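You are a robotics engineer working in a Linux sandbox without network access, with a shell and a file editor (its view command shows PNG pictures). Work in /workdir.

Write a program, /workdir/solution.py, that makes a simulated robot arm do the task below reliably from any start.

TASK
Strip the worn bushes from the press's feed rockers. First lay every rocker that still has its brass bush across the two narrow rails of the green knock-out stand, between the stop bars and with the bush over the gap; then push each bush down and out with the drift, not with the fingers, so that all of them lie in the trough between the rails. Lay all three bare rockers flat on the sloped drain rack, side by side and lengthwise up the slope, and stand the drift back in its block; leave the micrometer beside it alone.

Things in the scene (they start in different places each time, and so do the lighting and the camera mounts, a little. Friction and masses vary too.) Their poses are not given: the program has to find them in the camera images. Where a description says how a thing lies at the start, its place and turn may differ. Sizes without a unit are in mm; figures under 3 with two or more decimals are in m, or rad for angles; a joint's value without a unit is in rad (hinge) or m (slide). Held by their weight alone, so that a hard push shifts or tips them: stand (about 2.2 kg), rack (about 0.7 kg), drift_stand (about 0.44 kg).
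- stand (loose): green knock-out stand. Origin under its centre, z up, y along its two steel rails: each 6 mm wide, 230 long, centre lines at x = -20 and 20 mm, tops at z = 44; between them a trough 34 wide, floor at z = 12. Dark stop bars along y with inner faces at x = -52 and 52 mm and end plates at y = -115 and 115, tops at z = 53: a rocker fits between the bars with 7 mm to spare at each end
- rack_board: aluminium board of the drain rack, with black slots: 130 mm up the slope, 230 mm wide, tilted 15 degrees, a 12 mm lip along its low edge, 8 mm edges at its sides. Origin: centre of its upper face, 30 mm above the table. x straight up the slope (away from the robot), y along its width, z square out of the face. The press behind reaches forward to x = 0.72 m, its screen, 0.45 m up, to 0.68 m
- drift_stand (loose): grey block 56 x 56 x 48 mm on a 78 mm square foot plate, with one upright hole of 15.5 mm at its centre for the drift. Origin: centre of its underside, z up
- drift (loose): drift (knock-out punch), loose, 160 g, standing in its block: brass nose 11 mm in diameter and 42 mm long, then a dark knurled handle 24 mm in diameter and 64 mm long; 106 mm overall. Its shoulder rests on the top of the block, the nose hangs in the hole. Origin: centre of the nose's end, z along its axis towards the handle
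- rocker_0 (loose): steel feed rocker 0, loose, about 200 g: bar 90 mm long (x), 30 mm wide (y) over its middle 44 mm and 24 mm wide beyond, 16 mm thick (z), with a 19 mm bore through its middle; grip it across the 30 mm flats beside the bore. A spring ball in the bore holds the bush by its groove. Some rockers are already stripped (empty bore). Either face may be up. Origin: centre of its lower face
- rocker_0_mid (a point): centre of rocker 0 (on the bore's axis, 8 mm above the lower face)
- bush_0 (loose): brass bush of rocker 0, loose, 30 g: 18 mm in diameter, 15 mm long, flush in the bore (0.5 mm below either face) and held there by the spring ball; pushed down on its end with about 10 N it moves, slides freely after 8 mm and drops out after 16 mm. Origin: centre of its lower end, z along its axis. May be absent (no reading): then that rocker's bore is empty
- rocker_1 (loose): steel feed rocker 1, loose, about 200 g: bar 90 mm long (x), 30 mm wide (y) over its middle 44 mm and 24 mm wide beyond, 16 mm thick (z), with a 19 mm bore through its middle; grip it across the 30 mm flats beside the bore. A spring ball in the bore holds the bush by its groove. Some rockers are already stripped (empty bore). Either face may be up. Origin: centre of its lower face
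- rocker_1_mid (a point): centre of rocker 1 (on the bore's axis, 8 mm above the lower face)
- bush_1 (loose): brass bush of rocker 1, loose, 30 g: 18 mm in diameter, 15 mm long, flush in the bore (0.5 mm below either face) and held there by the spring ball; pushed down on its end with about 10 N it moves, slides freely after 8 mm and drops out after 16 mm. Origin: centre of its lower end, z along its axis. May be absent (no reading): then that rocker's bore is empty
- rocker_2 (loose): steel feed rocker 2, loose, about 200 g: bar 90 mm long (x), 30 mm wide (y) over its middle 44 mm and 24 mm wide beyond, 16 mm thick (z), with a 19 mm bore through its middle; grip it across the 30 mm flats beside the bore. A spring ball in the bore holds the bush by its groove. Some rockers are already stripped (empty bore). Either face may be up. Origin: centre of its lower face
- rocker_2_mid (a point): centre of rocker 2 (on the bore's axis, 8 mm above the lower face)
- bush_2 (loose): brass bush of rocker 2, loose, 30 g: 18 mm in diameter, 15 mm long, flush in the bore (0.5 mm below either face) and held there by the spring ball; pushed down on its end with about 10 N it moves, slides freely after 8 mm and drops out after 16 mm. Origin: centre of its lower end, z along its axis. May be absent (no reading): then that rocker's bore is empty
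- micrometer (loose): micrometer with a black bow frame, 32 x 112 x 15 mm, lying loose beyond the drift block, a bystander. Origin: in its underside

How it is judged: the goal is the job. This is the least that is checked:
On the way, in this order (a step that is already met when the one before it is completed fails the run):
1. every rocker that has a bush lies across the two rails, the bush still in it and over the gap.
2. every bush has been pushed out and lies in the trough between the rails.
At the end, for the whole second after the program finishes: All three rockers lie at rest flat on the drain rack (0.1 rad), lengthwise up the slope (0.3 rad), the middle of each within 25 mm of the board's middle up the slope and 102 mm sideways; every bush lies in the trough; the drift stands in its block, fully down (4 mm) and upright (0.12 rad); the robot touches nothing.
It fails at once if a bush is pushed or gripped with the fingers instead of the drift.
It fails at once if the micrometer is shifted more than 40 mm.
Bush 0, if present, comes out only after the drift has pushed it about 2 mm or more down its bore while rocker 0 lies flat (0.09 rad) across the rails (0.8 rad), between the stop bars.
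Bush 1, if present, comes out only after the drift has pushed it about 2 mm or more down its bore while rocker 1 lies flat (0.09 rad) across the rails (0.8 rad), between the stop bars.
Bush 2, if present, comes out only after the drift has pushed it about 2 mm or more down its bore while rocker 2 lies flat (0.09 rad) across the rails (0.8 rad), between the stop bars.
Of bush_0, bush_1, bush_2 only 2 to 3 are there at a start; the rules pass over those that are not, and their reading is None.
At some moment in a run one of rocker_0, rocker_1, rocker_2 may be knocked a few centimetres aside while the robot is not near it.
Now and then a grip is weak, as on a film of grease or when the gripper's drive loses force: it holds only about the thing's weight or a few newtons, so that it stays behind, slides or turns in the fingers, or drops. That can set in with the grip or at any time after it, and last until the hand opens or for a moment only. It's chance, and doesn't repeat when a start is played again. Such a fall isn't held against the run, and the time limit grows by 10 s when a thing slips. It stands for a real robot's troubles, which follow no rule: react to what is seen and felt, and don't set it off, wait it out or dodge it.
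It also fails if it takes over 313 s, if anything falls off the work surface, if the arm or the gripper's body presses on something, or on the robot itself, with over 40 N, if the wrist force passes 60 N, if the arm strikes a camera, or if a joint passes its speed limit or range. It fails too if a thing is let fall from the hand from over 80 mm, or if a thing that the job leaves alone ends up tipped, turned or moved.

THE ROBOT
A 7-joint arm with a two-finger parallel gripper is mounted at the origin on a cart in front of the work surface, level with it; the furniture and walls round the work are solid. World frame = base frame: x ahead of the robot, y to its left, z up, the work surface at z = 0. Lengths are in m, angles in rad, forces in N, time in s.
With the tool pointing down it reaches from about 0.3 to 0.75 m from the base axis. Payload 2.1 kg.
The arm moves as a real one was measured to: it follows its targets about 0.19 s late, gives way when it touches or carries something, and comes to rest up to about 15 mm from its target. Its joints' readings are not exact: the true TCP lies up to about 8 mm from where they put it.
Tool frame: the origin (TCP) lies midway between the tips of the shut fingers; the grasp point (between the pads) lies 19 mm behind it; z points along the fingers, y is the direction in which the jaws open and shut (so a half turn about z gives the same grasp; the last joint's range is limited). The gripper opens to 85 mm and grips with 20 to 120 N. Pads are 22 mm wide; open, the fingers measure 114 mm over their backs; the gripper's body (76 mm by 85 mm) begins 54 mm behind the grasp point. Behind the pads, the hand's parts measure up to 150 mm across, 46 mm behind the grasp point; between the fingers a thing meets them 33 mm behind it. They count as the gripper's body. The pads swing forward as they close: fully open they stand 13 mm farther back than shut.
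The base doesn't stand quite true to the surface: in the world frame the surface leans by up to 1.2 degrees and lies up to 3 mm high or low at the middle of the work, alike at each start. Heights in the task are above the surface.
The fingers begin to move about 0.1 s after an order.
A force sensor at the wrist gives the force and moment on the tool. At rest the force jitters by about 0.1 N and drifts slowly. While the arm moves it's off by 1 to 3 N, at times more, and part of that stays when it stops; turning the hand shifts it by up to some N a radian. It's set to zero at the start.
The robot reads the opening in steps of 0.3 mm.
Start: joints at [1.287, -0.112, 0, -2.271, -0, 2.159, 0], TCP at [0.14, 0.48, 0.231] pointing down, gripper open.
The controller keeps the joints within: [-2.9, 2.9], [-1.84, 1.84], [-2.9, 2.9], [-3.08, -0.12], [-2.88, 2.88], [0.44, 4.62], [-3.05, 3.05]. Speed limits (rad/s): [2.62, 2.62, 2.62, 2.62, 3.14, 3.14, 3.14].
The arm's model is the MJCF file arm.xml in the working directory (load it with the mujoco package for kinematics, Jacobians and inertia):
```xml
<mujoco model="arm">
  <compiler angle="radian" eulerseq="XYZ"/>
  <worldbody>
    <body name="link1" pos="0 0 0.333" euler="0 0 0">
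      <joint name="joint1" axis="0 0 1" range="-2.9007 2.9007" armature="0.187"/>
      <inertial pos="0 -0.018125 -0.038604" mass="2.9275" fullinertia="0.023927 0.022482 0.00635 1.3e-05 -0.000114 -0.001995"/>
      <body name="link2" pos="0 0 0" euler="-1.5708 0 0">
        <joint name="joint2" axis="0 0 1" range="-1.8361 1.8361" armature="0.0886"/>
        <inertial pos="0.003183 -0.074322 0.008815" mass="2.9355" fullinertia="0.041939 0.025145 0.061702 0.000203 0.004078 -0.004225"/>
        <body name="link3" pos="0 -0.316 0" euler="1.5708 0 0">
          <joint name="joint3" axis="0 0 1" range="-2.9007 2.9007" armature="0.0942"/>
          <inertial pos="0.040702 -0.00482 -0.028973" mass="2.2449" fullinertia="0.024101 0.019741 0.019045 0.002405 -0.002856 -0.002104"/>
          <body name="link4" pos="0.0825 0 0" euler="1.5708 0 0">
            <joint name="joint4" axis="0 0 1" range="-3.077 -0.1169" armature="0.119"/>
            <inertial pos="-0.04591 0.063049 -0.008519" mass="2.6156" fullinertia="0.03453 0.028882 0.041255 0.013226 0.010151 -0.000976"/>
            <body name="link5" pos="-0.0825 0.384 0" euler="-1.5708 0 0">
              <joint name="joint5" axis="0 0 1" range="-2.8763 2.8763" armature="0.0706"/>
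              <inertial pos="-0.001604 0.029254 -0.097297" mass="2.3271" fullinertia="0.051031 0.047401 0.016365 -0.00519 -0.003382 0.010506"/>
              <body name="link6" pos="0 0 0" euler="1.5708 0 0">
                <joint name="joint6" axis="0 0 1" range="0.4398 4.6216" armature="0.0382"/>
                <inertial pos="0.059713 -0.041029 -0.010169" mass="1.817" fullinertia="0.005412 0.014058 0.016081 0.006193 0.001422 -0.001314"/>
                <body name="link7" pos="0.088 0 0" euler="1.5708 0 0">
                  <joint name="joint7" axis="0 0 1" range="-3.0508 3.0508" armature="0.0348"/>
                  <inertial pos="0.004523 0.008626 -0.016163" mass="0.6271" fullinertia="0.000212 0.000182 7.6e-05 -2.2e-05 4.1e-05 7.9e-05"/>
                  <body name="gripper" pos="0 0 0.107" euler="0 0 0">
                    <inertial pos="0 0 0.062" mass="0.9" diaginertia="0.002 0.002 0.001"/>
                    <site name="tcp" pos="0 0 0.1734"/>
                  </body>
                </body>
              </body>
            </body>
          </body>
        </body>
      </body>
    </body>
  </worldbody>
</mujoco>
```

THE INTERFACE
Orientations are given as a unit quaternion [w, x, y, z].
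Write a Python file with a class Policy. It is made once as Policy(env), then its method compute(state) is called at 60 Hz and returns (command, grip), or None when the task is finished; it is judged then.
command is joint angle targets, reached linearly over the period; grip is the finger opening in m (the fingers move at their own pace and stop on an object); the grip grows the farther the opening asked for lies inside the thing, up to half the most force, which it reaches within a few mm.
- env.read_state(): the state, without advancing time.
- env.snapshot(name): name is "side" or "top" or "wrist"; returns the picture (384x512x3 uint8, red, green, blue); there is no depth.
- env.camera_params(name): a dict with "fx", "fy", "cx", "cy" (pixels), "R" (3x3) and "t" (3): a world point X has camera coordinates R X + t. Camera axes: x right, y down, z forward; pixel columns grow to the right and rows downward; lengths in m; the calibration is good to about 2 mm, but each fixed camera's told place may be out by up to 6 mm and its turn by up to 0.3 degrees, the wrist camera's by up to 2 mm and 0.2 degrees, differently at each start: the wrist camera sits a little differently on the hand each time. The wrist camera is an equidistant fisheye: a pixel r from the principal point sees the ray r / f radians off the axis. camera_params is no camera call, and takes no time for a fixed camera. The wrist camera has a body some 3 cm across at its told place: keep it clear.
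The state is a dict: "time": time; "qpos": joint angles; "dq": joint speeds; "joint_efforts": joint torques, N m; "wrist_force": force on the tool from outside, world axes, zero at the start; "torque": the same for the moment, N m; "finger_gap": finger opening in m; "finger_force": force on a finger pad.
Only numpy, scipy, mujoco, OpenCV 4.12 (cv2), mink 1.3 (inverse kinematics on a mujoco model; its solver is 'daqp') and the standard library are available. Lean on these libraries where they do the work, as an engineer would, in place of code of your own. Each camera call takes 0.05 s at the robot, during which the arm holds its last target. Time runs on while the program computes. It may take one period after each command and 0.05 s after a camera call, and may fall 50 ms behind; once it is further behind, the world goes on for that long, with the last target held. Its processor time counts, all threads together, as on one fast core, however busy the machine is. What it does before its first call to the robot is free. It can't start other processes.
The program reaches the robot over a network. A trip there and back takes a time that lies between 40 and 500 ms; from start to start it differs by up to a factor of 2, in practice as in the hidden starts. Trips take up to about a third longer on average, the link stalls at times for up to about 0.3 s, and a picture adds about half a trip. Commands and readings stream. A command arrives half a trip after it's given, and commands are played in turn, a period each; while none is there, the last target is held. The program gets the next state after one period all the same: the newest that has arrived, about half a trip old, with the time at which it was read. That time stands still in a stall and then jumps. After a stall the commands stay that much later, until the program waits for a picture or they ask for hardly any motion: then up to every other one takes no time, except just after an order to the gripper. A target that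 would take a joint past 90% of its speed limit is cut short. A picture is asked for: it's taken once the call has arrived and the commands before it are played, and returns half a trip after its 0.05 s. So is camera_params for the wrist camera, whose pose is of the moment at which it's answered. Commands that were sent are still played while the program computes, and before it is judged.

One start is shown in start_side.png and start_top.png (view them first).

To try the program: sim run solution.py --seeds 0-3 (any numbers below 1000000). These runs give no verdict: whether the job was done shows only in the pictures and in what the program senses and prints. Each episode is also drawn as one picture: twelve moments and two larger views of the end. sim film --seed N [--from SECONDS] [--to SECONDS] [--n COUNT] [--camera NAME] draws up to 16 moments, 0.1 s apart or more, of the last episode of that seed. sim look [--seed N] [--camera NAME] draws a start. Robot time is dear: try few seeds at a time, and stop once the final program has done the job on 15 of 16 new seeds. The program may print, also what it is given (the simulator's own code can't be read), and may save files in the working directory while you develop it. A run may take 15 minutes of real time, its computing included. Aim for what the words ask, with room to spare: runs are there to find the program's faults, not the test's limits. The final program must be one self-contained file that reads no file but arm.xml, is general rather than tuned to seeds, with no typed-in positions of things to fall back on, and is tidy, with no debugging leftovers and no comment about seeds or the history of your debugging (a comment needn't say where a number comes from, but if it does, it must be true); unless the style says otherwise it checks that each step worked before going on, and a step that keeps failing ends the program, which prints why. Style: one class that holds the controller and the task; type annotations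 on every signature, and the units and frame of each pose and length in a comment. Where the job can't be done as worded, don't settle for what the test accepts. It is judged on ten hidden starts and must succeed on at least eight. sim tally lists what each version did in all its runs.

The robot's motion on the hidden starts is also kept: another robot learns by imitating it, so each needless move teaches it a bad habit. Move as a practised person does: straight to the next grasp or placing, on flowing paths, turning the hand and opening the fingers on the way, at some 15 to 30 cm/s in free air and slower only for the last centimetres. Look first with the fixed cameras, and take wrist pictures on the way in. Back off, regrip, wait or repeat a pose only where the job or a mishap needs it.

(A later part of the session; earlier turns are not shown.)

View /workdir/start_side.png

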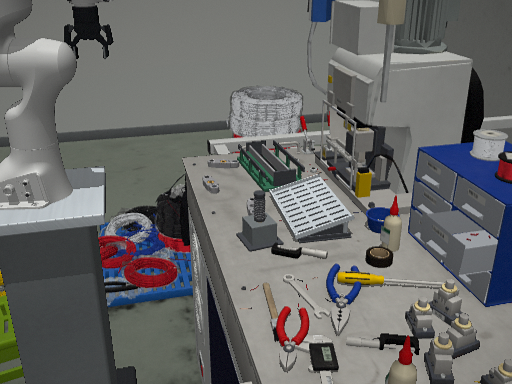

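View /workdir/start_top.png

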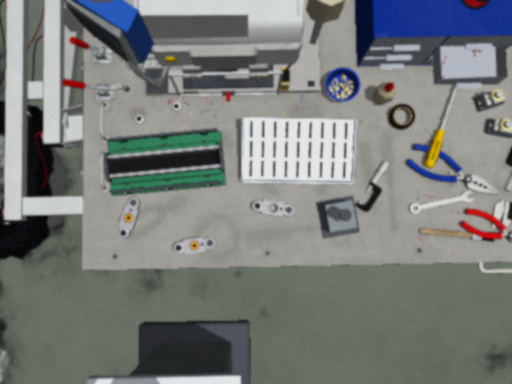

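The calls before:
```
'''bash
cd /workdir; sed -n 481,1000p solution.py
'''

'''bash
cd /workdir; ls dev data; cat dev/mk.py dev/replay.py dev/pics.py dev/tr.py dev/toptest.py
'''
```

```text
    # ---------------------------------------------------------------- vision

    def look(self, camera: str) -> View:
        """Take a picture, with the arm at rest."""
        image = self.env.snapshot(camera)
        self.state = self.env.read_state()
        self.planned.extend([self.planned[-1]] * int((0.05 + self.trip) / DT))
        return self.develop(image, camera)

    def develop(self, image: Array, camera: str) -> View:
        """A picture's grey, green and brass cues and its camera; the hand is masked out of a wrist picture."""
        red, green, blue = cv2.split(image.astype(np.float32))
        cues = cv2.merge([(red + green + blue) / 3, 2 * (green - red) / (green + red + 30),
                          2 * (red - blue) / (red + blue + 30)])
        lens = self.lens[camera]
        view = View(cues=cues, clear=np.ones(image.shape[:2], np.uint8), fisheye=camera == "wrist",
                    focal=np.array([lens["fx"], lens["fy"]]), centre=np.array([lens["cx"], lens["cy"]]),
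                    hand=self.hand(), to_camera=np.eye(4))
        view.to_camera[:3, :3], view.to_camera[:3, 3] = lens["R"], lens["t"]
        if view.fisheye:
            view.to_camera = self.mount @ np.linalg.inv(view.hand)
            half = self.state["finger_gap"] / 2 / MM
            boxes = [((-2, -60, 62), (60, 60, 70))]  # mm, hand frame: the palm, then the fingers' links
            for side in (-1, 1):
                boxes += [((-12, side * (half - 1), 1), (12, side * (half + 9), 45)),
                          ((-14, side * (half + 3), 22), (14, side * (half + 18), 50)),
                          ((-19, side * (half + 8), 40), (19, side * (half + 45), 90))]
            for box in boxes:
                self.cover(view, view.hand, self.lattice(*box))
        return view

    def project(self, view: View, points: Array) -> Array:
        """Pixels at which world points appear."""
        rays = self.apply(view.to_camera, points)
        if view.fisheye:
            off_axis = np.hypot(rays[..., 0], rays[..., 1]) + 1e-9
            scale = np.arctan2(off_axis, rays[..., 2]) / off_axis
        else:
            scale = 1 / rays[..., 2]
        return rays[..., :2] * scale[..., None] * view.focal + view.centre

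    @staticmethod
    def eye(view: View, pose: Array) -> Array:
        """The camera's position in a pose's frame."""
        return np.linalg.inv(view.to_camera @ pose)[:3, 3]

    @staticmethod
    def sample(image: Array, pixels: Array) -> Array:
        """The image's values at a 2-D array of pixels; zero outside it."""
        return cv2.remap(image, pixels.astype(np.float32), None, cv2.INTER_LINEAR)

    def cover(self, view: View, pose: Array, points: Array) -> None:
        """Mask out the hull of points given in a pose's frame."""
        pixels = self.project(view, self.apply(pose, points)).round().astype(np.int32)
        cv2.fillConvexPoly(view.clear, cv2.convexHull(pixels), 0)

    def yaws(self, start: float, stop: float, step: float) -> list[Array]:
        """Turns about z from `start` to `stop`."""
        return [self.pose(yaw=yaw) for yaw in np.arange(start, stop + step / 2, step)]

    def search(self, view: View, shape: Shape, plane: Array, reach: float | Vector, attitudes: Sequence[Array],
               count: int = 1) -> list[tuple[Array, float]]:
        """The best matches of a shape, with scores up to 1, when it is slid over a pose's xy plane.

        `attitudes` are the poses to try, in that plane's frame; `reach` is how far they are slid.
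        """
        eye = self.eye(view, plane)
        step = max(MM, np.linalg.norm(eye) / view.focal[0])
        templates, level = [], None
        for attitude in attitudes:
            edges = shape((eye - attitude[:3, 3]) @ attitude[:3, :3])
            ends = self.apply(attitude, np.stack([edges[:, :3], edges[:, :3] + MM * edges[:, 3:6]]))
            level = np.median(ends[..., 2]) if level is None else level
            flat = self.seen_at(ends, eye, level)
            along = flat[1] - flat[0]
            sector = np.round(np.arctan2(along[:, 0], -along[:, 1]) / (np.pi / 8)) % 16
            templates.append((np.column_stack([flat[0] / step, sector, edges[:, 6]]).round().astype(int),
                              edges[:, 7] / edges[:, 7].sum()))

        pad = np.max([abs(points[:, :2]).max(axis=0) for points, _ in templates], axis=0)
        half = np.ceil(np.broadcast_to(reach, 2) / step).astype(int)
        x, y = np.meshgrid(*[np.arange(-n, n + 1) * step for n in half + pad])
        pixels = self.project(view, self.apply(plane, np.dstack([x, y, np.full_like(x, level)])))
        clear = cv2.erode(self.sample(view.clear, pixels), None)
        gradients = []
        for cue, image in enumerate(cv2.split(cv2.GaussianBlur(self.sample(view.cues, pixels), (0, 0), 0.7))):
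            size, direction = cv2.cartToPolar(cv2.Sobel(image, -1, 1, 0, scale=1 / 8),
                                              cv2.Sobel(image, -1, 0, 1, scale=1 / 8))
            if cue == GREY:
                size /= image + 25
            gradients.append((clear * size / (size + 0.03), direction))

        width, height = 2 * half + 1
        scores = np.zeros((len(templates), height, width), np.float32)
        agreement: dict[tuple[int, int], Array] = {}
        for score, (points, weights) in zip(scores, templates):
            for (u, v, sector, cue), weight in zip((points + (*pad, 0, 0)).tolist(), weights.tolist()):
                if (sector, cue) not in agreement:
                    strength, direction = gradients[cue % EITHER]
                    cos = np.cos(direction - np.float32(sector * np.pi / 8))
                    agreement[sector, cue] = strength * (2 * cos * cos - 1 if cue == EITHER else cos * cos * cos)
                cv2.scaleAdd(agreement[sector, cue][v:v + height, u:u + width], weight, score, score)
        best, found = scores.max(axis=0), []
        for _ in range(count):
            _, peak, _, (u, v) = cv2.minMaxLoc(best)
            offset = (*((u, v) - half) * step, 0)
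            found.append((plane @ self.shifted(attitudes[scores[:, v, u].argmax()], offset), peak))
            cv2.circle(best, (u, v), int(0.012 / step), -1, -1)
        return found

    def measure(self, view: View, shape: Shape, pose: Array, span: int) -> Array:
        """Look for a shape's edges within `span` pixels of where a pose puts them.

        One row per edge point: the pixels it moves per move of the pose along and about its own
        axes (6), the pixels it should move, its weight if found, if in sight, and in any case.
        """
        edges = shape(self.eye(view, pose))
        index, cue = np.arange(len(edges)), edges[:, 6].astype(int)
        points = self.apply(pose, edges[:, :3])
        pixels = self.project(view, points)
        slide = (self.project(view, points[:, None] + 1e-4 * pose[:3, :3].T) - pixels[:, None]) / 1e-4
        along = np.einsum("nk,nkj->nj", edges[:, 3:6], slide)
        along /= np.linalg.norm(along, axis=1, keepdims=True) + 1e-9
        left = along[:, ::-1] * (1, -1)

        offsets = np.arange(-span - 1, span + 1.1, 0.5)
        across = pixels[:, None] + offsets[:, None] * left[:, None]
        profile = np.mean([self.sample(view.cues, across + side * along[:, None])[index, :, cue % EITHER]
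                           for side in (-0.7, 0.7)], axis=0)
        profile /= np.where(cue % EITHER == GREY, profile.mean(axis=1) + 25, 1)[:, None]
        slope = profile[:, 2:] - profile[:, :-2]
        slope[cue == EITHER] = abs(slope[cue == EITHER])
        before, peak, after, offsets = slope[:, :-2], slope[:, 1:-1], slope[:, 2:], offsets[2:-2]
        merit = ((peak >= before) & (peak > after) & (peak > 0.015)) * peak / (abs(peak) + 0.05)
        best = index, (merit * np.exp(-(offsets / span) ** 2)).argmax(axis=1)
        before, peak, after, found = before[best], peak[best], after[best], merit[best] > 0
        shift = offsets[best[1]] + found * 0.25 * (before - after) / np.minimum(before - 2 * peak + after, -1e-6)

        in_sight = edges[:, 7] * self.sample(view.clear, pixels[:, None])[:, 0]
        gradient = np.einsum("nkj,nj->nk", slide, left)
        return np.column_stack([gradient, np.cross(edges[:, :3], gradient), shift,
                                in_sight * found * peak / (abs(peak) + 0.03), in_sight, edges[:, 7]])

    def fit(self, views: Sequence[View], shape: Shape, pose: Array, spread: Vector,
            spans: Sequence[int] = (5, 3, 2, 2)) -> tuple[Array, float]:
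        """Refine a pose on the pictures' edges; also returns the share of them that match.

        `spread` is the expected error of the pose along and about its own axes.
        """
        moved = np.zeros(6)
        for span in spans:
            rows = np.vstack([self.measure(view, shape, pose, span) for view in views])
            jacobian, (shift, weight, in_sight, full) = rows[:, :6] * spread, rows[:, 6:].T
            robust = weight
            for _ in range(4):
                change = np.linalg.solve(jacobian.T * robust @ jacobian + np.eye(6), jacobian.T * robust @ shift - moved)
                residual = jacobian @ change - shift
                robust = weight / (1 + (residual / (0.3 * span)) ** 2) ** 2
            moved += change
            step = np.eye(4)
            step[:3, 3] = (change * spread)[:3]
            step[:3, :3] = Rotation.from_rotvec((change * spread)[3:]).as_matrix()
            pose = pose @ step
        return pose, float(weight @ np.exp(-residual ** 2) / max(in_sight.sum(), 0.5 * full.sum()))

    def fit_thing(self, views: Sequence[View], thing: Thing, rough: Array, spread: Vector) -> tuple[Array, float]:
        """Fit the drift, or a rocker whichever end is which."""
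        starts = [rough] if thing is self.drift else self.flips(rough)[:2]
        return max((self.fit(views, thing.shape, start, spread) for start in starts), key=lambda hit: hit[1])

    def brass_in_bore(self, view: View, pose: Array) -> float:
        """The share of a rocker's bore that shows brass at about the depth at which a bush sits."""
        points = self.ring((0, 0, np.copysign(5, self.eye(view, pose)[2])), 6.3, 24, BRASS)[:, :3]
        pixels = self.project(view, self.apply(pose, points))
        return float(np.mean(self.sample(view.cues, pixels[:, None])[:, 0, BRASS] > 0.4))

    def slot_contrast(self, view: View, rack: Array) -> float:
        """How well a rack at this pose shows dark slots in an evenly bright board."""
        x, y, across = np.meshgrid(np.linspace(-0.05, 0.05, 21), np.arange(-4, 5) * RACK_PITCH,
                                   (-0.012, -0.007, 0, 0.007, 0.012))
        points = self.apply(rack, np.stack([x, y + across, 0 * x], axis=-1).reshape(-1, 5, 3))
        grey = np.log(self.sample(view.cues, self.project(view, points))[..., GREY] + 25)
        board = np.delete(grey, 2, axis=1)
        return float(np.mean(np.clip(board.min(axis=1) - grey[:, 2], 0, 0.4) - np.clip(np.ptp(board, axis=1), 0, 0.4)))

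    def survey(self) -> str | None:
        """Find everything in a picture from above; returns what is missing, if anything."""
        view = self.first_view = self.look("top")
        table, askew = self.pose((*WORK_CENTRE, 0)), self.yaws(-0.36, 0.36, 0.03)
        in_plane = (0.01, 0.01, 1e-4, 1e-3, 1e-3, 0.1)

        rough, score = self.search(view, self.stand_shape, table, WORK_REACH, askew)[0]
        if score < 0.45:
            return "the stand"
        self.stand.pose, _ = self.fit([view], self.stand_shape, rough, in_plane, (3, 2))
        self.stand_at_first = self.stand.pose[:3, 3]
        self.cover(view, self.stand.pose, self.lattice((-55, -118, 0), (55, 118, 53)))

        slope = self.pose((0, 0, RACK_HEIGHT), pitch=-RACK_SLOPE)
        rough, score = self.search(view, self.rack_shape, table, WORK_REACH, [turn @ slope for turn in askew])[0]
        if score < 0.35:
            return "the rack"
        rack, _ = self.fit([view], self.rack_shape, rough, in_plane, (2, 2))
        self.rack.pose = max((rack @ self.pose((0, column * RACK_PITCH, 0)) for column in range(-2, 3)),
                             key=lambda pose: self.slot_contrast(view, pose))
        self.cover(view, self.rack.pose, self.lattice((-63, -113, 0), (63, 113, 0)))

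        plates = self.search(view, self.plate_shape, table, WORK_REACH, self.yaws(0, np.pi / 2, 0.08), 4)
        self.block.pose, score = max((self.search(view, self.block_shape, plate, 0.008, self.yaws(-0.04, 0.04, 0.04))[0]
                                      for plate, _ in plates), key=lambda hit: hit[1])
        if score < 0.35:
            return "the drift's block"
        self.drift.pose = self.standing()
        self.cover(view, self.block.pose, self.lattice((-39, -39, 0), (39, 39, 48)))

        for pose, score in self.search(view, self.rocker_shape, self.raised(table, ROCKER_HALF), WORK_REACH,
                                       self.yaws(0, np.pi, 0.08), 12):
            if score > 0.35 and all(np.linalg.norm(pose[:2, 3] - other[:2, 3]) > 0.04 for other in self.spare_places):
                rocker = self.rockers[len(self.spare_places)]
                rocker.pose, rocker.bush = pose, self.brass_in_bore(view, pose) > 0.5
                self.spare_places.append(pose)
                if len(self.spare_places) == len(self.rockers):
                    return None
        return "three rockers"

    def locate(self, view: View, fixture: Thing) -> bool:
        """Update a fixture's pose from a wrist picture; False if it has never been seen from close by."""
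        for reach in (0.011, 0.035) if fixture.seen else (0.035,):
            rough, _ = self.search(view, fixture.shape, fixture.pose, reach, self.yaws(-0.025, 0.025, 0.025))[0]
            pose, match = self.fit([view], fixture.shape, rough, (0.01, 0.01, 0.01, 0.005, 0.005, 0.05))
            if match > 0.4:
                fixture.pose, fixture.seen = pose, True
                break
        return fixture.seen

    def spot(self, view: View, thing: Thing) -> None:
        """Update the pose of a loose thing that is in sight in a wrist picture, or mark it as lost."""
        if self.measure(view, thing.shape, thing.pose, 2)[:, 8].sum() < 0.5 * thing.shape(self.eye(view, thing.pose))[:, 7].sum():
            return
        flat = thing is not self.drift and abs(thing.pose[2, 2]) > 0.9
        plane = thing.pose if flat else self.pose(thing.pose[:3, 3])
        attitude = np.linalg.inv(plane) @ thing.pose
        stages = [(0.024, self.yaws(-0.14, 0.14, 0.07), 1)] + flat * [(0.08, self.yaws(-1.54, 1.54, 0.07), 6)]
        others = [other.pose[:3, 3] for other in self.rockers
                  if other is not thing and other is not self.held and not other.lost]
        for reach, turns, count in stages:
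            for rough, _ in self.search(view, thing.shape, plane, reach, [turn @ attitude for turn in turns], count):
                pose, match = self.fit_thing([view], thing, rough, (0.01, 0.01, 0.01, 0.01, 0.02, 0.05))
< truncated lines 249-289 >
...other in (*self.rockers, self.drift):
            if not other.lost:
                self.cover(view, other.pose, 0.8 * other.hull)

        if thing is self.drift:  # (pitch, roll) of the ways it may lie, the likelier ones first
            axis, turns = 2, self.yaws(0, 2 * np.pi, 0.08)
            coarse = [(pitch, 0) for pitch in (np.pi / 2, 1.1, 0.7, 0.3)]
            groups = [[(pitch, 0) for pitch in (np.pi / 2, 1.85, 1.3, 1.05, 0.8, 0.55, 0.3, 0.1)]]
        else:
            axis, turns = 0, self.yaws(0, np.pi, 0.08)
            coarse = list(itertools.product((0, 0.6), (0, 0.6, np.pi / 2)))
            groups = [list(itertools.product((0, -0.35, 0.35, -0.7, 0.7), rolls))
                      for rolls in ((0, -0.6, 0.6), (np.pi / 2,))]
        attitudes = [turn @ self.pose(pitch=pitch, roll=roll) for pitch, roll in coarse for turn in turns]
        for rough, _ in self.search(view, thing.shape, self.pose((*WORK_CENTRE, 0.03)), WORK_REACH, attitudes, 3):
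            views = []
            for side in (1, -1):
                yield from self.travel(self.pose((min(rough[0, 3] + 0.04, 0.62), rough[1, 3] + side * 0.04, 0.16)))
                views.append(self.look("wrist"))
            yaw = np.arctan2(rough[1, axis], rough[0, axis])
            span, step = (0.24, 0.08) if abs(rough[2, axis]) < 0.6 else (np.pi, 0.2)
            near = self.yaws(yaw - span, yaw + span, step)
            for group in groups:
                hits = []
                for z, (pitch, roll) in itertools.product(np.arange(0.012, 0.115, 0.02), group):
                    plane = self.pose((*self.seen_at(rough[:3, 3], self.eye(view, np.eye(4)), z), z))
                    hits += self.search(views[0], thing.shape, plane, 0.015,
                                        [turn @ self.pose(pitch=pitch, roll=roll) for turn in near])
                spread = (0.01, 0.01, 0.01, 0.15, 0.15, 0.15)
                fits = [self.fit_thing(views, thing, self.fit_thing(views[:1], thing, pose, spread)[0], spread)
                        for pose, _ in sorted(hits, key=lambda hit: -hit[1])[:12]]
                pose, match = max(fits, key=lambda hit: hit[1])
                if match > (0.3 if thing is self.drift else 0.45):
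                    thing.pose, thing.seen, thing.lost = pose, True, False
                    return

    # ---------------------------------------------------------------- planning

    def build_solids(self) -> None:
        """A model of the things and the hand as boxes and rods, for clearances; mm, each in its own frame."""
        def box(*corners: float) -> str:
            low, high = np.reshape(corners, (2, 3)) * MM
            return '<geom type="box" pos="{} {} {}" size="{} {} {}"/>'.format(*(low + high) / 2, *abs(high - low) / 2)

        def rod(radius: float, bottom: float, top: float) -> str:
            return f'<geom type="cylinder" fromto="0 0 {bottom * MM} 0 0 {top * MM}" size="{radius * MM}"/>'

        rocker = box(-22, -15, -8, 22, 15, 8) + box(-44, -12, -8, 44, 12, 8)
        finger = box(-11, 0, 0, 11, 9, 38) + box(-12, 4, 9, 12, 15, 50) + box(-19, 8, 38, 19, 30, 70)
        solids = {
            "table": box(-1000, -1000, -50, 1000, 1000, 0),
            "press": box(720, -1000, 0, 1000, 1000, 900) + box(680, -1000, 450, 1000, 1000, 900),
            "stand": box(-57, -120, 0, 57, 120, 12) + "".join(
                box(s * 17, -115, 12, s * 23, 115, 44) + box(s * 52, -117, 12, s * 57, 117, 53)
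                + box(-32, s * 115, 12, 32, s * 121, 53) for s in (-1, 1)),
            "rack": box(-65, -115, -10, 65, 115, 0) + box(-69, -119, -4, -65, 119, 12) + "".join(
                box(-65, s * 115, -4, 65, s * 119, 8) for s in (-1, 1)),
            "block": box(-39, -39, 0, 39, 39, 7) + box(-28, -28, 0, 28, 28, 48),
            "drift": rod(5.5, -74, -32) + rod(12, -32, 32),
            "rocker 1": rocker, "rocker 2": rocker, "rocker 3": rocker, "left": finger, "right": finger,
            "hand": box(-20, -75, 52, 20, 75, 90) + box(-38, -43, 73, 38, 43, 173) + rod(48, 173, 380)
            + box(-99, -3, 122, -38, 37, 173),
        }
        bodies = "".join(f'<body name="{name}"><freejoint name="{name}"/>{geoms}</body>' for name, geoms in solids.items())
        self.solids = mujoco.MjModel.from_xml_string(
            f'<mujoco><default><geom margin="0.006"/></default><worldbody>{bodies}</worldbody></mujoco>')
        self.layout = mujoco.MjData(self.solids)

    def put_solid(self, name: str, pose: Array) -> None:
        """Place one of the solids."""
        place = self.layout.joint(name).qpos
        place[:3] = pose[:3, 3]
        mujoco.mju_mat2Quat(place[3:], pose[:3, :3].flatten())

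    def arrange_solids(self, subject: Thing) -> None:
        """Place the solids as the things lie; if the subject lies on the table, it gives the table's height."""
        table, lowest = self.stand.pose[2, 3], self.apply(subject.pose, subject.hull)[:, 2].min()
        self.put_solid("table", self.pose((0, 0, lowest if lowest < table + 0.008 else table)))
        for thing in (self.stand, self.rack, self.block, self.drift, *self.rockers):
            away = thing is self.held or getattr(thing, "lost", False)
            self.put_solid(thing.name, self.shifted(thing.pose, (0, 0, -1 * away)))

    def clearance(self, movers: dict[str, Array]) -> float:
        """The least distance, up to 6 mm, from the named solids at the given poses to all the others."""
        before = self.layout.qpos.copy()
        for name in ("hand", "left", "right"):
            self.layout.joint(name).qpos[2] = 9
        for name, pose in movers.items():
            self.put_solid(name, pose)
        mujoco.mj_kinematics(self.solids, self.layout)
        mujoco.mj_collision(self.solids, self.layout)
        self.layout.qpos[:] = before
        moving = np.isin(self.solids.geom_bodyid[self.layout.contact.geom], [self.solids.body(name).id for name in movers])
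        return float(self.layout.contact.dist[moving[:, 0] != moving[:, 1]].min(initial=0.006))

    def hand_solids(self, hand: Array, opening: float) -> dict[str, Array]:
        """Poses of the hand's solids."""
        left, right = (self.shifted(hand, side * opening / 2 * hand[:3, 1]) for side in (1, -1))
        return {"hand": hand, "left": left, "right": right * (-1, -1, 1, 1)}

    def reachable(self, goal: Array) -> bool:
        """Whether the arm gets from the end of its path to a hand pose without a joint's limit or a lurch."""
        target = self.coordinates(goal)
        if self.tilt(goal) < 0.35 and abs(target[3]) < 1.8:
            return True
        arm = mink.Configuration(self.model, self.arm.q)
        for waypoint in np.linspace(self.path[-1], target, 24):
            before = arm.q
            self.follow(arm, waypoint)
            if abs(arm.q - before).max() > 0.3:
                return False
        return bool(np.linalg.norm(self.reach_task.compute_error(arm)) < 0.003)

    def rocker_grasps(self) -> SimpleNamespace:
        """All the ways to grip a rocker: hand poses in its frame, widths, openings and drawbacks."""
        rows = []
        for roll, lean, flip, play in itertools.product(np.arange(4) * np.pi / 2, np.arange(-3, 4) * 0.3,
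                                                        (0, np.pi), (0.016, 0.008)):
            if round(np.cos(roll)):  # across the flats or across an end
                places = [(x, 0.030 if abs(x) < 0.022 else 0.024, depth) for depth in (0.0045, 0.0015, -0.0015)
                          for x in (0, -0.01, 0.01, -0.018, 0.018, -0.035, 0.035)]
            else:                    # across the faces, well clear of the bush
                places = [(x, 0.016, depth) for depth in (0.002, -0.003) for x in (-0.03, 0.03) if abs(lean) < 0.4]
            turn = self.pose(roll=roll) @ self.pose(pitch=lean) @ self.pose(yaw=flip)
            rows += [(self.raised(self.shifted(turn, (x, 0, 0)), -depth), width, width + play,
                      25 * abs(x) + 80 * (0.0045 - depth) + 1.5 * abs(lean) - 25 * play) for x, width, depth in places]
        hands, widths, openings, drawbacks = map(np.array, zip(*rows))
        return SimpleNamespace(hands=hands, widths=widths, openings=openings, drawbacks=drawbacks)

    def drift_grasps(self) -> SimpleNamespace:
        """All the ways to grip the drift's handle: hand poses in its frame, widths, openings and drawbacks."""
        rows = []
        for spin, lean in itertools.product(np.arange(24) * np.pi / 12, np.arange(-6, 7) * 0.2):
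            turn = self.pose(yaw=spin, pitch=lean)
            rows += [(self.raised(self.shifted(turn, (0, 0, z)), -depth), 0.024, 0.024 + play,
                      20 * abs(z) + 30 * (0.015 - depth) + 1.2 * abs(lean) + 0.6 * (lean < -0.3) - 20 * play)
                     for z in (0, 0.015, -0.015) for depth in (0.015, 0.008, 0.004) for play in (0.022, 0.008)]
        hands, widths, openings, drawbacks = map(np.array, zip(*rows))
        return SimpleNamespace(hands=hands, widths=widths, openings=openings, drawbacks=drawbacks)

    def plan_grasp(self, thing: Thing) -> Grasp | None:
        """The plainest grasp of a thing that the hand can come down to freely."""
        self.arrange_solids(thing)
        hands = thing.pose @ thing.grasps.hands
        turn = np.arccos(np.clip(hands[:, :3, 0] @ self.stand.pose[:3, 0], -1, 1))
        cost = thing.grasps.drawbacks + 0.1 * turn + 2 * (1 - hands[:, 2, 2])
        if thing is self.drift:  # level jaws roll it least
            cost += abs(hands[:, 2, 1])
        for index in np.argsort(cost):
            hand, opening = hands[index], thing.grasps.openings[index]
            if (hand[2, 2] > np.cos(0.85)
                    and all(self.clearance(self.hand_solids(self.raised(hand, height), opening)) > 0.001
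                            for height in (0, 0.015, 0.035, 0.06)) and self.reachable(hand)):
                return Grasp(hand=hand, width=thing.grasps.widths[index], opening=opening)
        return None

    def seat(self, fixture: Thing, y: float) -> Array:
        """The pose in which a rocker is to lie at a y of the stand or the rack."""
        x, z = (0, RAIL_TOP) if fixture is self.stand else (-0.010, 0)
        return fixture.pose @ self.pose((x, y, z + ROCKER_HALF))

    def seats(self, fixture: Thing, near: Array) -> list[Array]:
        """Poses for a rocker on the stand or the rack: the three regular ones first, then by nearness."""
        y_near = self.apply(np.linalg.inv(fixture.pose), near)[1]
        numbers = sorted(range(-13, 14), key=lambda n: (n % 10 != 0, abs(n / 10 * SPACING - y_near)))
        return [self.seat(fixture, n / 10 * SPACING) for n in numbers]

    def plan_placing(self, targets: Iterable[Array]) -> Grasp | None:
        """The hand's pose and opening to leave the held rocker at the first of the poses that has room."""
        self.arrange_solids(self.held)
        targets = list(targets)
        for (play, room), target in itertools.product(((0.016, 0.003), (0.008, 0.0005)), targets):
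            hand = max((flip @ np.linalg.inv(self.in_hand) for flip in self.flips(target)),
                       key=lambda hand: 3 * hand[2, 2] + hand[:3, 0] @ self.stand.pose[:3, 0])
            lifted = self.shifted(hand, 0.0035 * target[:3, 2])
            solids = self.hand_solids(lifted, self.grasp.width + play) | {self.held.name: lifted @ self.in_hand}
            if self.tilt(hand) < 0.85 and self.clearance(solids) > room and self.reachable(hand):
                return Grasp(hand=hand, opening=self.grasp.width + play, target=target)
        return None

    def spare_poses(self) -> list[Array]:
        """Poses in which the held rocker could be left on the table: level, or else as near to it as may be."""
        poses, table = [], self.stand.pose[2, 3]
        for slant, place in itertools.product((0, 0.3, 0.6, 0.8), self.spare_places):
            for yaw, (pitch, roll) in itertools.product((0, np.pi / 2), {(slant, 0), (-slant, 0), (0, slant), (0, -slant)}):
                pose = self.pose((min(place[0, 3], self.stand.pose[0, 3] - 0.13), place[1, 3], 0), yaw, pitch, roll)
                poses.append(self.shifted(pose, (0, 0, table - self.apply(pose, self.held.hull)[:, 2].min())))
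        return poses

    def plan_slide(self, rocker: Thing) -> list[Array]:
        """Rocker poses along which to slide it, from where it lies to where there is room to grip it."""
        fixture = self.support(rocker.pose)
        frame = self.pose(rocker.pose[:3, 3]) if fixture is None else fixture.pose
        start = self.lying(rocker.pose, frame)
        if fixture is None:
            ends = [self.shifted(start, distance * turn[:3, 0]) for distance in (0.02, 0.04)
                    for turn in self.yaws(0, 5.8, np.pi / 6)]
        else:
            ends = [np.linalg.inv(frame) @ seat for seat in self.seats(fixture, rocker.pose[:3, 3])]
        self.arrange_solids(rocker)
        self.put_solid(rocker.name, self.pose((0, 0, -1)))
        first, options = self.coordinates(start), []
        for end in ends:
            room = self.clearance(self.hand_solids(frame @ end, 0.046))
            last = np.r_[end[:2, 3], first[2], self.coordinates(end)[3], 0, 0]
            for share in (0, 0.5, 1):  # of the turn that is made on the way there
                via = np.r_[last[:3], first[3] + share * (last[3] - first[3]), 0, 0]
                track = np.vstack([np.linspace(first, via, 5)[2:], np.linspace(via, last, 4)[1:]])
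                squeeze = min(self.clearance({rocker.name: self.raised(frame @ self.pose(at[:3], *at[3:]), 0.004)})
                              for at in track)
                options.append((0.05 * np.linalg.norm(last[:2] - first[:2]) - room - squeeze, via, last))
        _, via, last = min(options, key=lambda option: option[0])
        return [frame @ self.pose(at[:3], *at[3:]) for at in (first, via, last)]

    # ---------------------------------------------------------------- the state of the job

    def support(self, pose: Array) -> Thing | None:
        """The stand or the rack if a pose is over it, else None for the table."""
        for fixture in (self.stand, self.rack):
            if np.all(abs(self.apply(np.linalg.inv(fixture.pose), pose[:3, 3])[:2]) < (0.06, 0.115)):
                return fixture
        return None

    def standing(self) -> Array:
        """Pose of the drift when it is fully down in its block, facing as the stand does."""
        yaw = self.coordinates(self.stand.pose)[3] - self.coordinates(self.block.pose)[3]
        return self.block.pose @ self.pose((0, 0, BLOCK_TOP - SHOULDER), yaw)

    def in_block(self) -> bool:
        """Whether the drift's pose is that of standing in its block."""
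        local = np.linalg.inv(self.standing()) @ self.drift.pose
        return bool(not self.drift.lost and np.linalg.norm(local[:3, 3]) < 0.009 and self.tilt(local) < 0.2)
```

```text
data:
probe1.pkl
run1068.pkl
run1068.txt
run1199.pkl
run1199.txt
run1419.pkl
run1419.txt
run1715.pkl
run1715.txt
run2178.pkl
run2178.txt
start0_952.pkl
start1_951.pkl
start2_954.pkl
start3_957.pkl

dev:
ba.py
depth.py
fr.py
fr2.py
ident.py
ident2.py
lag.py
mk.py
pics.py
plant.py
probe0.py
probe1.py
replay.py
run.py
t1.py
t2.py
toptest.py
tr.py
v.py
v1.py
vis.py
"""build dev/run.py = solution + logging wrapper (+ optional fault injection file)"""
import sys
s=open('/workdir/solution.py').read().replace('class Policy:','class Base:')
s+='''

import pickle, time, os, traceback
def show(T):
    return f"{np.round(T[:3,3]*1000,1)} {np.round(Rotation.from_matrix(T[:3,:3]).as_euler('ZYX',degrees=True),1)}"
class Logged(Base):
    def __init__(s,env):
        np.set_printoptions(suppress=True,precision=1,linewidth=200)
        s.L=[];s.P=[];s.E=[];s.F=[]; super().__init__(env)
    def ev(s,t): s.E.append(f"{s.state['time']:6.2f} {t}")
    def develop(s,im,c):
        v=super().develop(im,c); v.id=len(s.P); s.P.append(dict(world={k.name:(k.pose.copy(),k.seen,getattr(k,'lost',0),getattr(k,'bush',0)) for k in (s.stand,s.rack,s.block,s.drift,*s.rockers)},gin=getattr(s.grasp,'in_hand',None),im=im,cam=c,st=s.state,k=len(s.L),view=v,held=s.held and s.held.name,in_hand=s.in_hand.copy()))
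        s.ev(f"PIC {len(s.P)-1} {c} err {(v.hand[:3,3]-s.path[-1][:3])*1000} dq {abs(s.state['dq']).max():.3f}"); return v
    def fit(s,views,shape,pose,*a):
        r=super().fit(views,shape,pose,*a); s.lastm=r[1]
        for v in views: s.F.append((v.id,shape(s.eye(v,r[0])),r[0],r[1]))
        return r
    def fit_thing(s,*a):
        r=super().fit_thing(*a); s.lastm=r[1]; return r
    def locate(s,view,f):
        g0=f.pose.copy(); r=super().locate(view,f); s.ev(f"  locate {f.name} {show(f.pose)} m {s.lastm:.2f} d {(f.pose-g0)[:3,3]*1000}"); return r
    def spot(s,view,k):
        g=k.pose.copy(); s.lastm=-1; super().spot(view,k); f=s.support(k.pose); loc=f" on {f.name} {show(s.lying(k.pose,f.pose))}" if f and k is not s.drift else ''
        s.ev(f"  spot {k.name} {'LOST' if k.lost else ''} {show(k.pose)} m {s.lastm:.2f} d {(k.pose-g)[:3,3]*1000} brass {s.brass_in_bore(view,k.pose):.2f}{loc}")
    def find(s,k):
        s.ev(f'FIND {k.name}'); yield from super().find(k); s.ev(f"  found {not k.lost} {show(k.pose)} z-axis {k.pose[:3,2]*100}")
    def check_grip(s,view):
        g=s.in_hand.copy(); r=super().check_grip(view); s.ev(f"  in_hand {r} {show(s.in_hand)} m {s.lastm:.2f} was {show(g)}"); return r
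    def plan_grasp(s,k):
        g=super().plan_grasp(k)
        if g is None or abs(g.opening-.046)>1e-6 or s.tilt(g.hand)>.1 or s.tilt(k.pose)>.1: s.ev(f"  grasp {g and (show(g.hand),show(np.linalg.inv(k.pose)@g.hand),g.opening)}")
        return g
    def plan_slide(s,k):
        r=super().plan_slide(k); s.ev('SLIDE '+' > '.join(map(show,r))); return r
    def grip(s,t,g):
        r=yield from super().grip(t,g); s.ev(f"grip {t.name} {r} gap {s.state['finger_gap']*1000:.1f} ff {s.state['finger_force']:.0f} F {s.state['wrist_force']} err {(s.hand()[:3,3]-s.path[-1][:3])*1000}"); return r
    def touch_down(s,g,*a):
        r=yield from super().touch_down(g,*a); s.ev(f"touch {r*1000:.1f} F {s.state['wrist_force']} err {(s.hand()[:3,3]-g[:3,3])*1000}"); return r
    def lower(s,g,*a):
        r=yield from super().lower(g,*a)
        if not r: s.ev(f"BLOCKED F {s.state['wrist_force']} err {(s.hand()[:3,3]-g[:3,3])*1000}")
        return r
    def watch(s,step):
        r=yield from super().watch(step)
        if r: s.ev('TROUBLE '+r)
        return r
    def survey(s):
        r=super().survey(); s.ev(f"trip {s.trip:.3f} stand {show(s.stand.pose)} rack {show(s.rack.pose)} block {show(s.block.pose)}")
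        for k in s.rockers: s.ev(f"  {k.name} {show(k.pose)} {k.bush}")
        return r
    def compute(s,st):
        t0=time.process_time()
        try: r=super().compute(st)
        except Exception: print(traceback.format_exc()); r=None
        dt=time.process_time()-t0
        if dt>0.04: s.ev(f"  cpu {dt:.3f}")
        if r is None:
            tag=f"{s.lens['top']['t'][0]*1e5%10000:04.0f}"; print('log',tag)
            for p in s.P: p['view']={k:v for k,v in vars(p['view']).items() if k!='cues'}
            pickle.dump(dict(L=s.L,P=s.P,F=s.F,lens=s.lens,mount=s.mount),open(f'/workdir/data/run{tag}.pkl','wb'))
            open(f'/workdir/data/run{tag}.txt','w').write('\\n'.join(s.E)+'\\n')
        else: s.L.append(dict(st=st,cmd=r[0],grip=r[1],ref=s.planned[-1],goal=s.window@np.array(s.path),hand=s.hand(),trim=s.trim,sl=s.sliding,br=s.bracing,cpu=dt,touch=s.touching,held=s.held and s.held.name))
        return r
'''
s+=open(sys.argv[1]).read() if len(sys.argv)>1 else 'class Policy(Logged): pass\n'
open('/workdir/dev/run.py','w').write(s)
"""re-run the vision on logged pictures of the first version"""
import sys,pickle; sys.path.insert(0,'dev')
from run import *
np.set_printoptions(suppress=True,precision=2,linewidth=200)
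for tag in sys.argv[1:]:
    D=pickle.load(open(f'data/run{tag}.pkl','rb')); P=Base(None); P.lens=D['lens']; P.mount=D['mount']; ms=[]; br=[]; hd=[]
    for i,p in enumerate(D['P']):
        if p['cam']!='wrist': continue
        P.state=p['st']; v=P.develop(p['im'],'wrist'); done=[]
        if p['held']=='the drift':
            g=D['P'][i]['in_hand'] if D['P'][i-1]['held']!='the drift' else g
            P.held=P.drift; P.grasp=Grasp(in_hand=g); P.check_grip(v); T=v.hand@P.in_hand; v=P.develop(p['im'],'wrist')
            rows=P.measure(v,P.drift_shape,T,5); ed=P.drift_shape(P.eye(v,T))
            print(tag,i,'drift',show(g),show(P.in_hand),round(P.fit([v],P.drift_shape,T,[1e-5]*6,(2,))[1],2),{z:(rows[abs(ed[:,2]-z*1e-3)<1e-4][:,6].mean().round(1),rows[abs(ed[:,2]-z*1e-3)<1e-4][:,7].mean().round(2)) for z in (-74,-32,20,32)}.__repr__().replace('np.float64',''))
        for j,ed,T,m in sorted(D['F'],key=lambda f:-f[3]):
            if j==i and m>.55 and len(ed)==66 and all(np.linalg.norm(T[:3,3]-x)>.02 for x in done):
                done.append(T[:3,3]); T2,m2=P.fit([v],P.rocker_shape,T,(.01,.01,.01,.01,.02,.05)); ms.append((m,m2,*(T2-T)[:3,3]*1e3)); br.append(P.brass_in_bore(v,T2))
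            if j==i and m>.5 and abs(ed[:,2].max()-.048)<1e-4 or j==i and abs(ed[:,2].max()-.112)<1e-4: hd.append((p['held'],round(P.search(v,P.head_shape,T,.004,[np.eye(4)])[0][1],2)))
    ms=np.array(ms); print(ms.mean(0),ms.std(0),ms.min(0)); print(np.sort(br)); print(hd)
import sys,pickle; sys.path.insert(0,'dev')
from run import *
D=pickle.load(open(f'data/run{sys.argv[1]}.pkl','rb')); P=Base(None); ims=[]
ids=[int(x) for x in sys.argv[2].split(',')]; k=float(sys.argv[3]) if len(sys.argv)>3 else 1.5
crop=[int(x) for x in sys.argv[4].split(',')] if len(sys.argv)>4 else [0,0,512,384]
for i in ids:
    p=D['P'][i]; v=View(**p['view']); im=cv2.resize(p['im'],None,fx=k,fy=k,interpolation=cv2.INTER_CUBIC)
    for j,ed,T,m in D['F']:
        if j==i and m>float(os.environ.get('M',.4)):
            for u,r in zip(P.project(v,P.apply(T,ed[:,:3])),ed): cv2.circle(im,(int((u[0]+.5)*k),int((u[1]+.5)*k)),1,[(255,0,0),(255,0,255),(0,0,255),(0,200,255)][int(r[6])],-1)
    im=im[int(crop[1]*k):int(crop[3]*k),int(crop[0]*k):int(crop[2]*k)].copy()
    cv2.putText(im,str(i),(5,20),0,.7,(255,255,0),2); ims.append(im)
n=max(1,1600//ims[0].shape[1])
while len(ims)%n: ims.append(ims[0]*0)
cv2.imwrite('m.png',np.vstack([np.hstack(ims[i:i+n]) for i in range(0,len(ims),n)])[...,::-1])
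import sys,pickle,numpy as np
np.set_printoptions(suppress=True,precision=1,linewidth=220,floatmode='fixed',sign=' ')
D=pickle.load(open(f'data/run{sys.argv[1]}.pkl','rb')); a,b=float(sys.argv[2]),float(sys.argv[3]); n=int(sys.argv[4]) if len(sys.argv)>4 else 3
for x in D['L'][::n]:
    s=x['st']
    if a<=s['time']<=b: print(f"{s['time']:.2f}",x['goal'][:3]*1e3,x['hand'][:3,3]*1e3,'F',s['wrist_force'],f"gap {s['finger_gap']*1e3:.1f} ask {x['grip']*1e3:.0f} ff {s['finger_force']:.1f} br {x['br']:.1f} cpu {x['cpu']*1e3:.1f}")
import sys,pickle,glob,time; sys.path.insert(0,'dev')
from run import *
d0=pickle.load(open(sorted(glob.glob('data/start*'))[0],'rb'))
class Env:
    def snapshot(s,c): return s.im
    def read_state(s): return d0['st']
e=Env(); P=Policy(e); P.state=d0['st']; P.sent.append(np.zeros(7)); P.path.append(np.zeros(6)); P.lens={'top':d0['top_p']}
ims=[]
os_=P.search
def srch(*a):
    r=os_(*a); S.append([x for x in r]); return r
P.search=srch
for f in sorted(glob.glob('looks/top*.png'),key=lambda f:int(f[9:-4])):
    e.im=cv2.imread(f)[...,::-1].copy(); P.F=[]; S=[]; P.rockers=[]; P.E=[]; t=time.time(); r=P.survey(); v=P.P[-1]['view']
    print(f,r,round(time.time()-t,2),[[round(x[1],2) for x in r] for r in S[:3]],[round(r[0][1],2) for r in S[3:7]],[round(x[1],2) for x in S[7] if min([np.linalg.norm(x[0][:2,3]-k.pose[:2,3]) for k in P.rockers if k.pose is not x[0]])>.04][:5],[round(P.slot_contrast(v,P.rack@P.pose((0,c*.0245,0))),2) for c in (-1,0,1)])
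    im=e.im.copy()
    for T,ed in [(P.stand,P.stand_edges),(P.rack,P.rack_edges),(P.block,P.plate_edges)]+[(k.pose,P.rocker_discs) for k in P.rockers]:
        for u in P.project(v,P.apply(T,ed[:,:3])).round().astype(int): im[u[1],u[0]]=(255,0,0)
    ims.append(im[80:280,60:420])
while len(ims)%4: ims.append(ims[0]*0)
cv2.imwrite('m.png',np.vstack([np.hstack(ims[i:i+4]) for i in range(0,len(ims),4)])[...,::-1])
```

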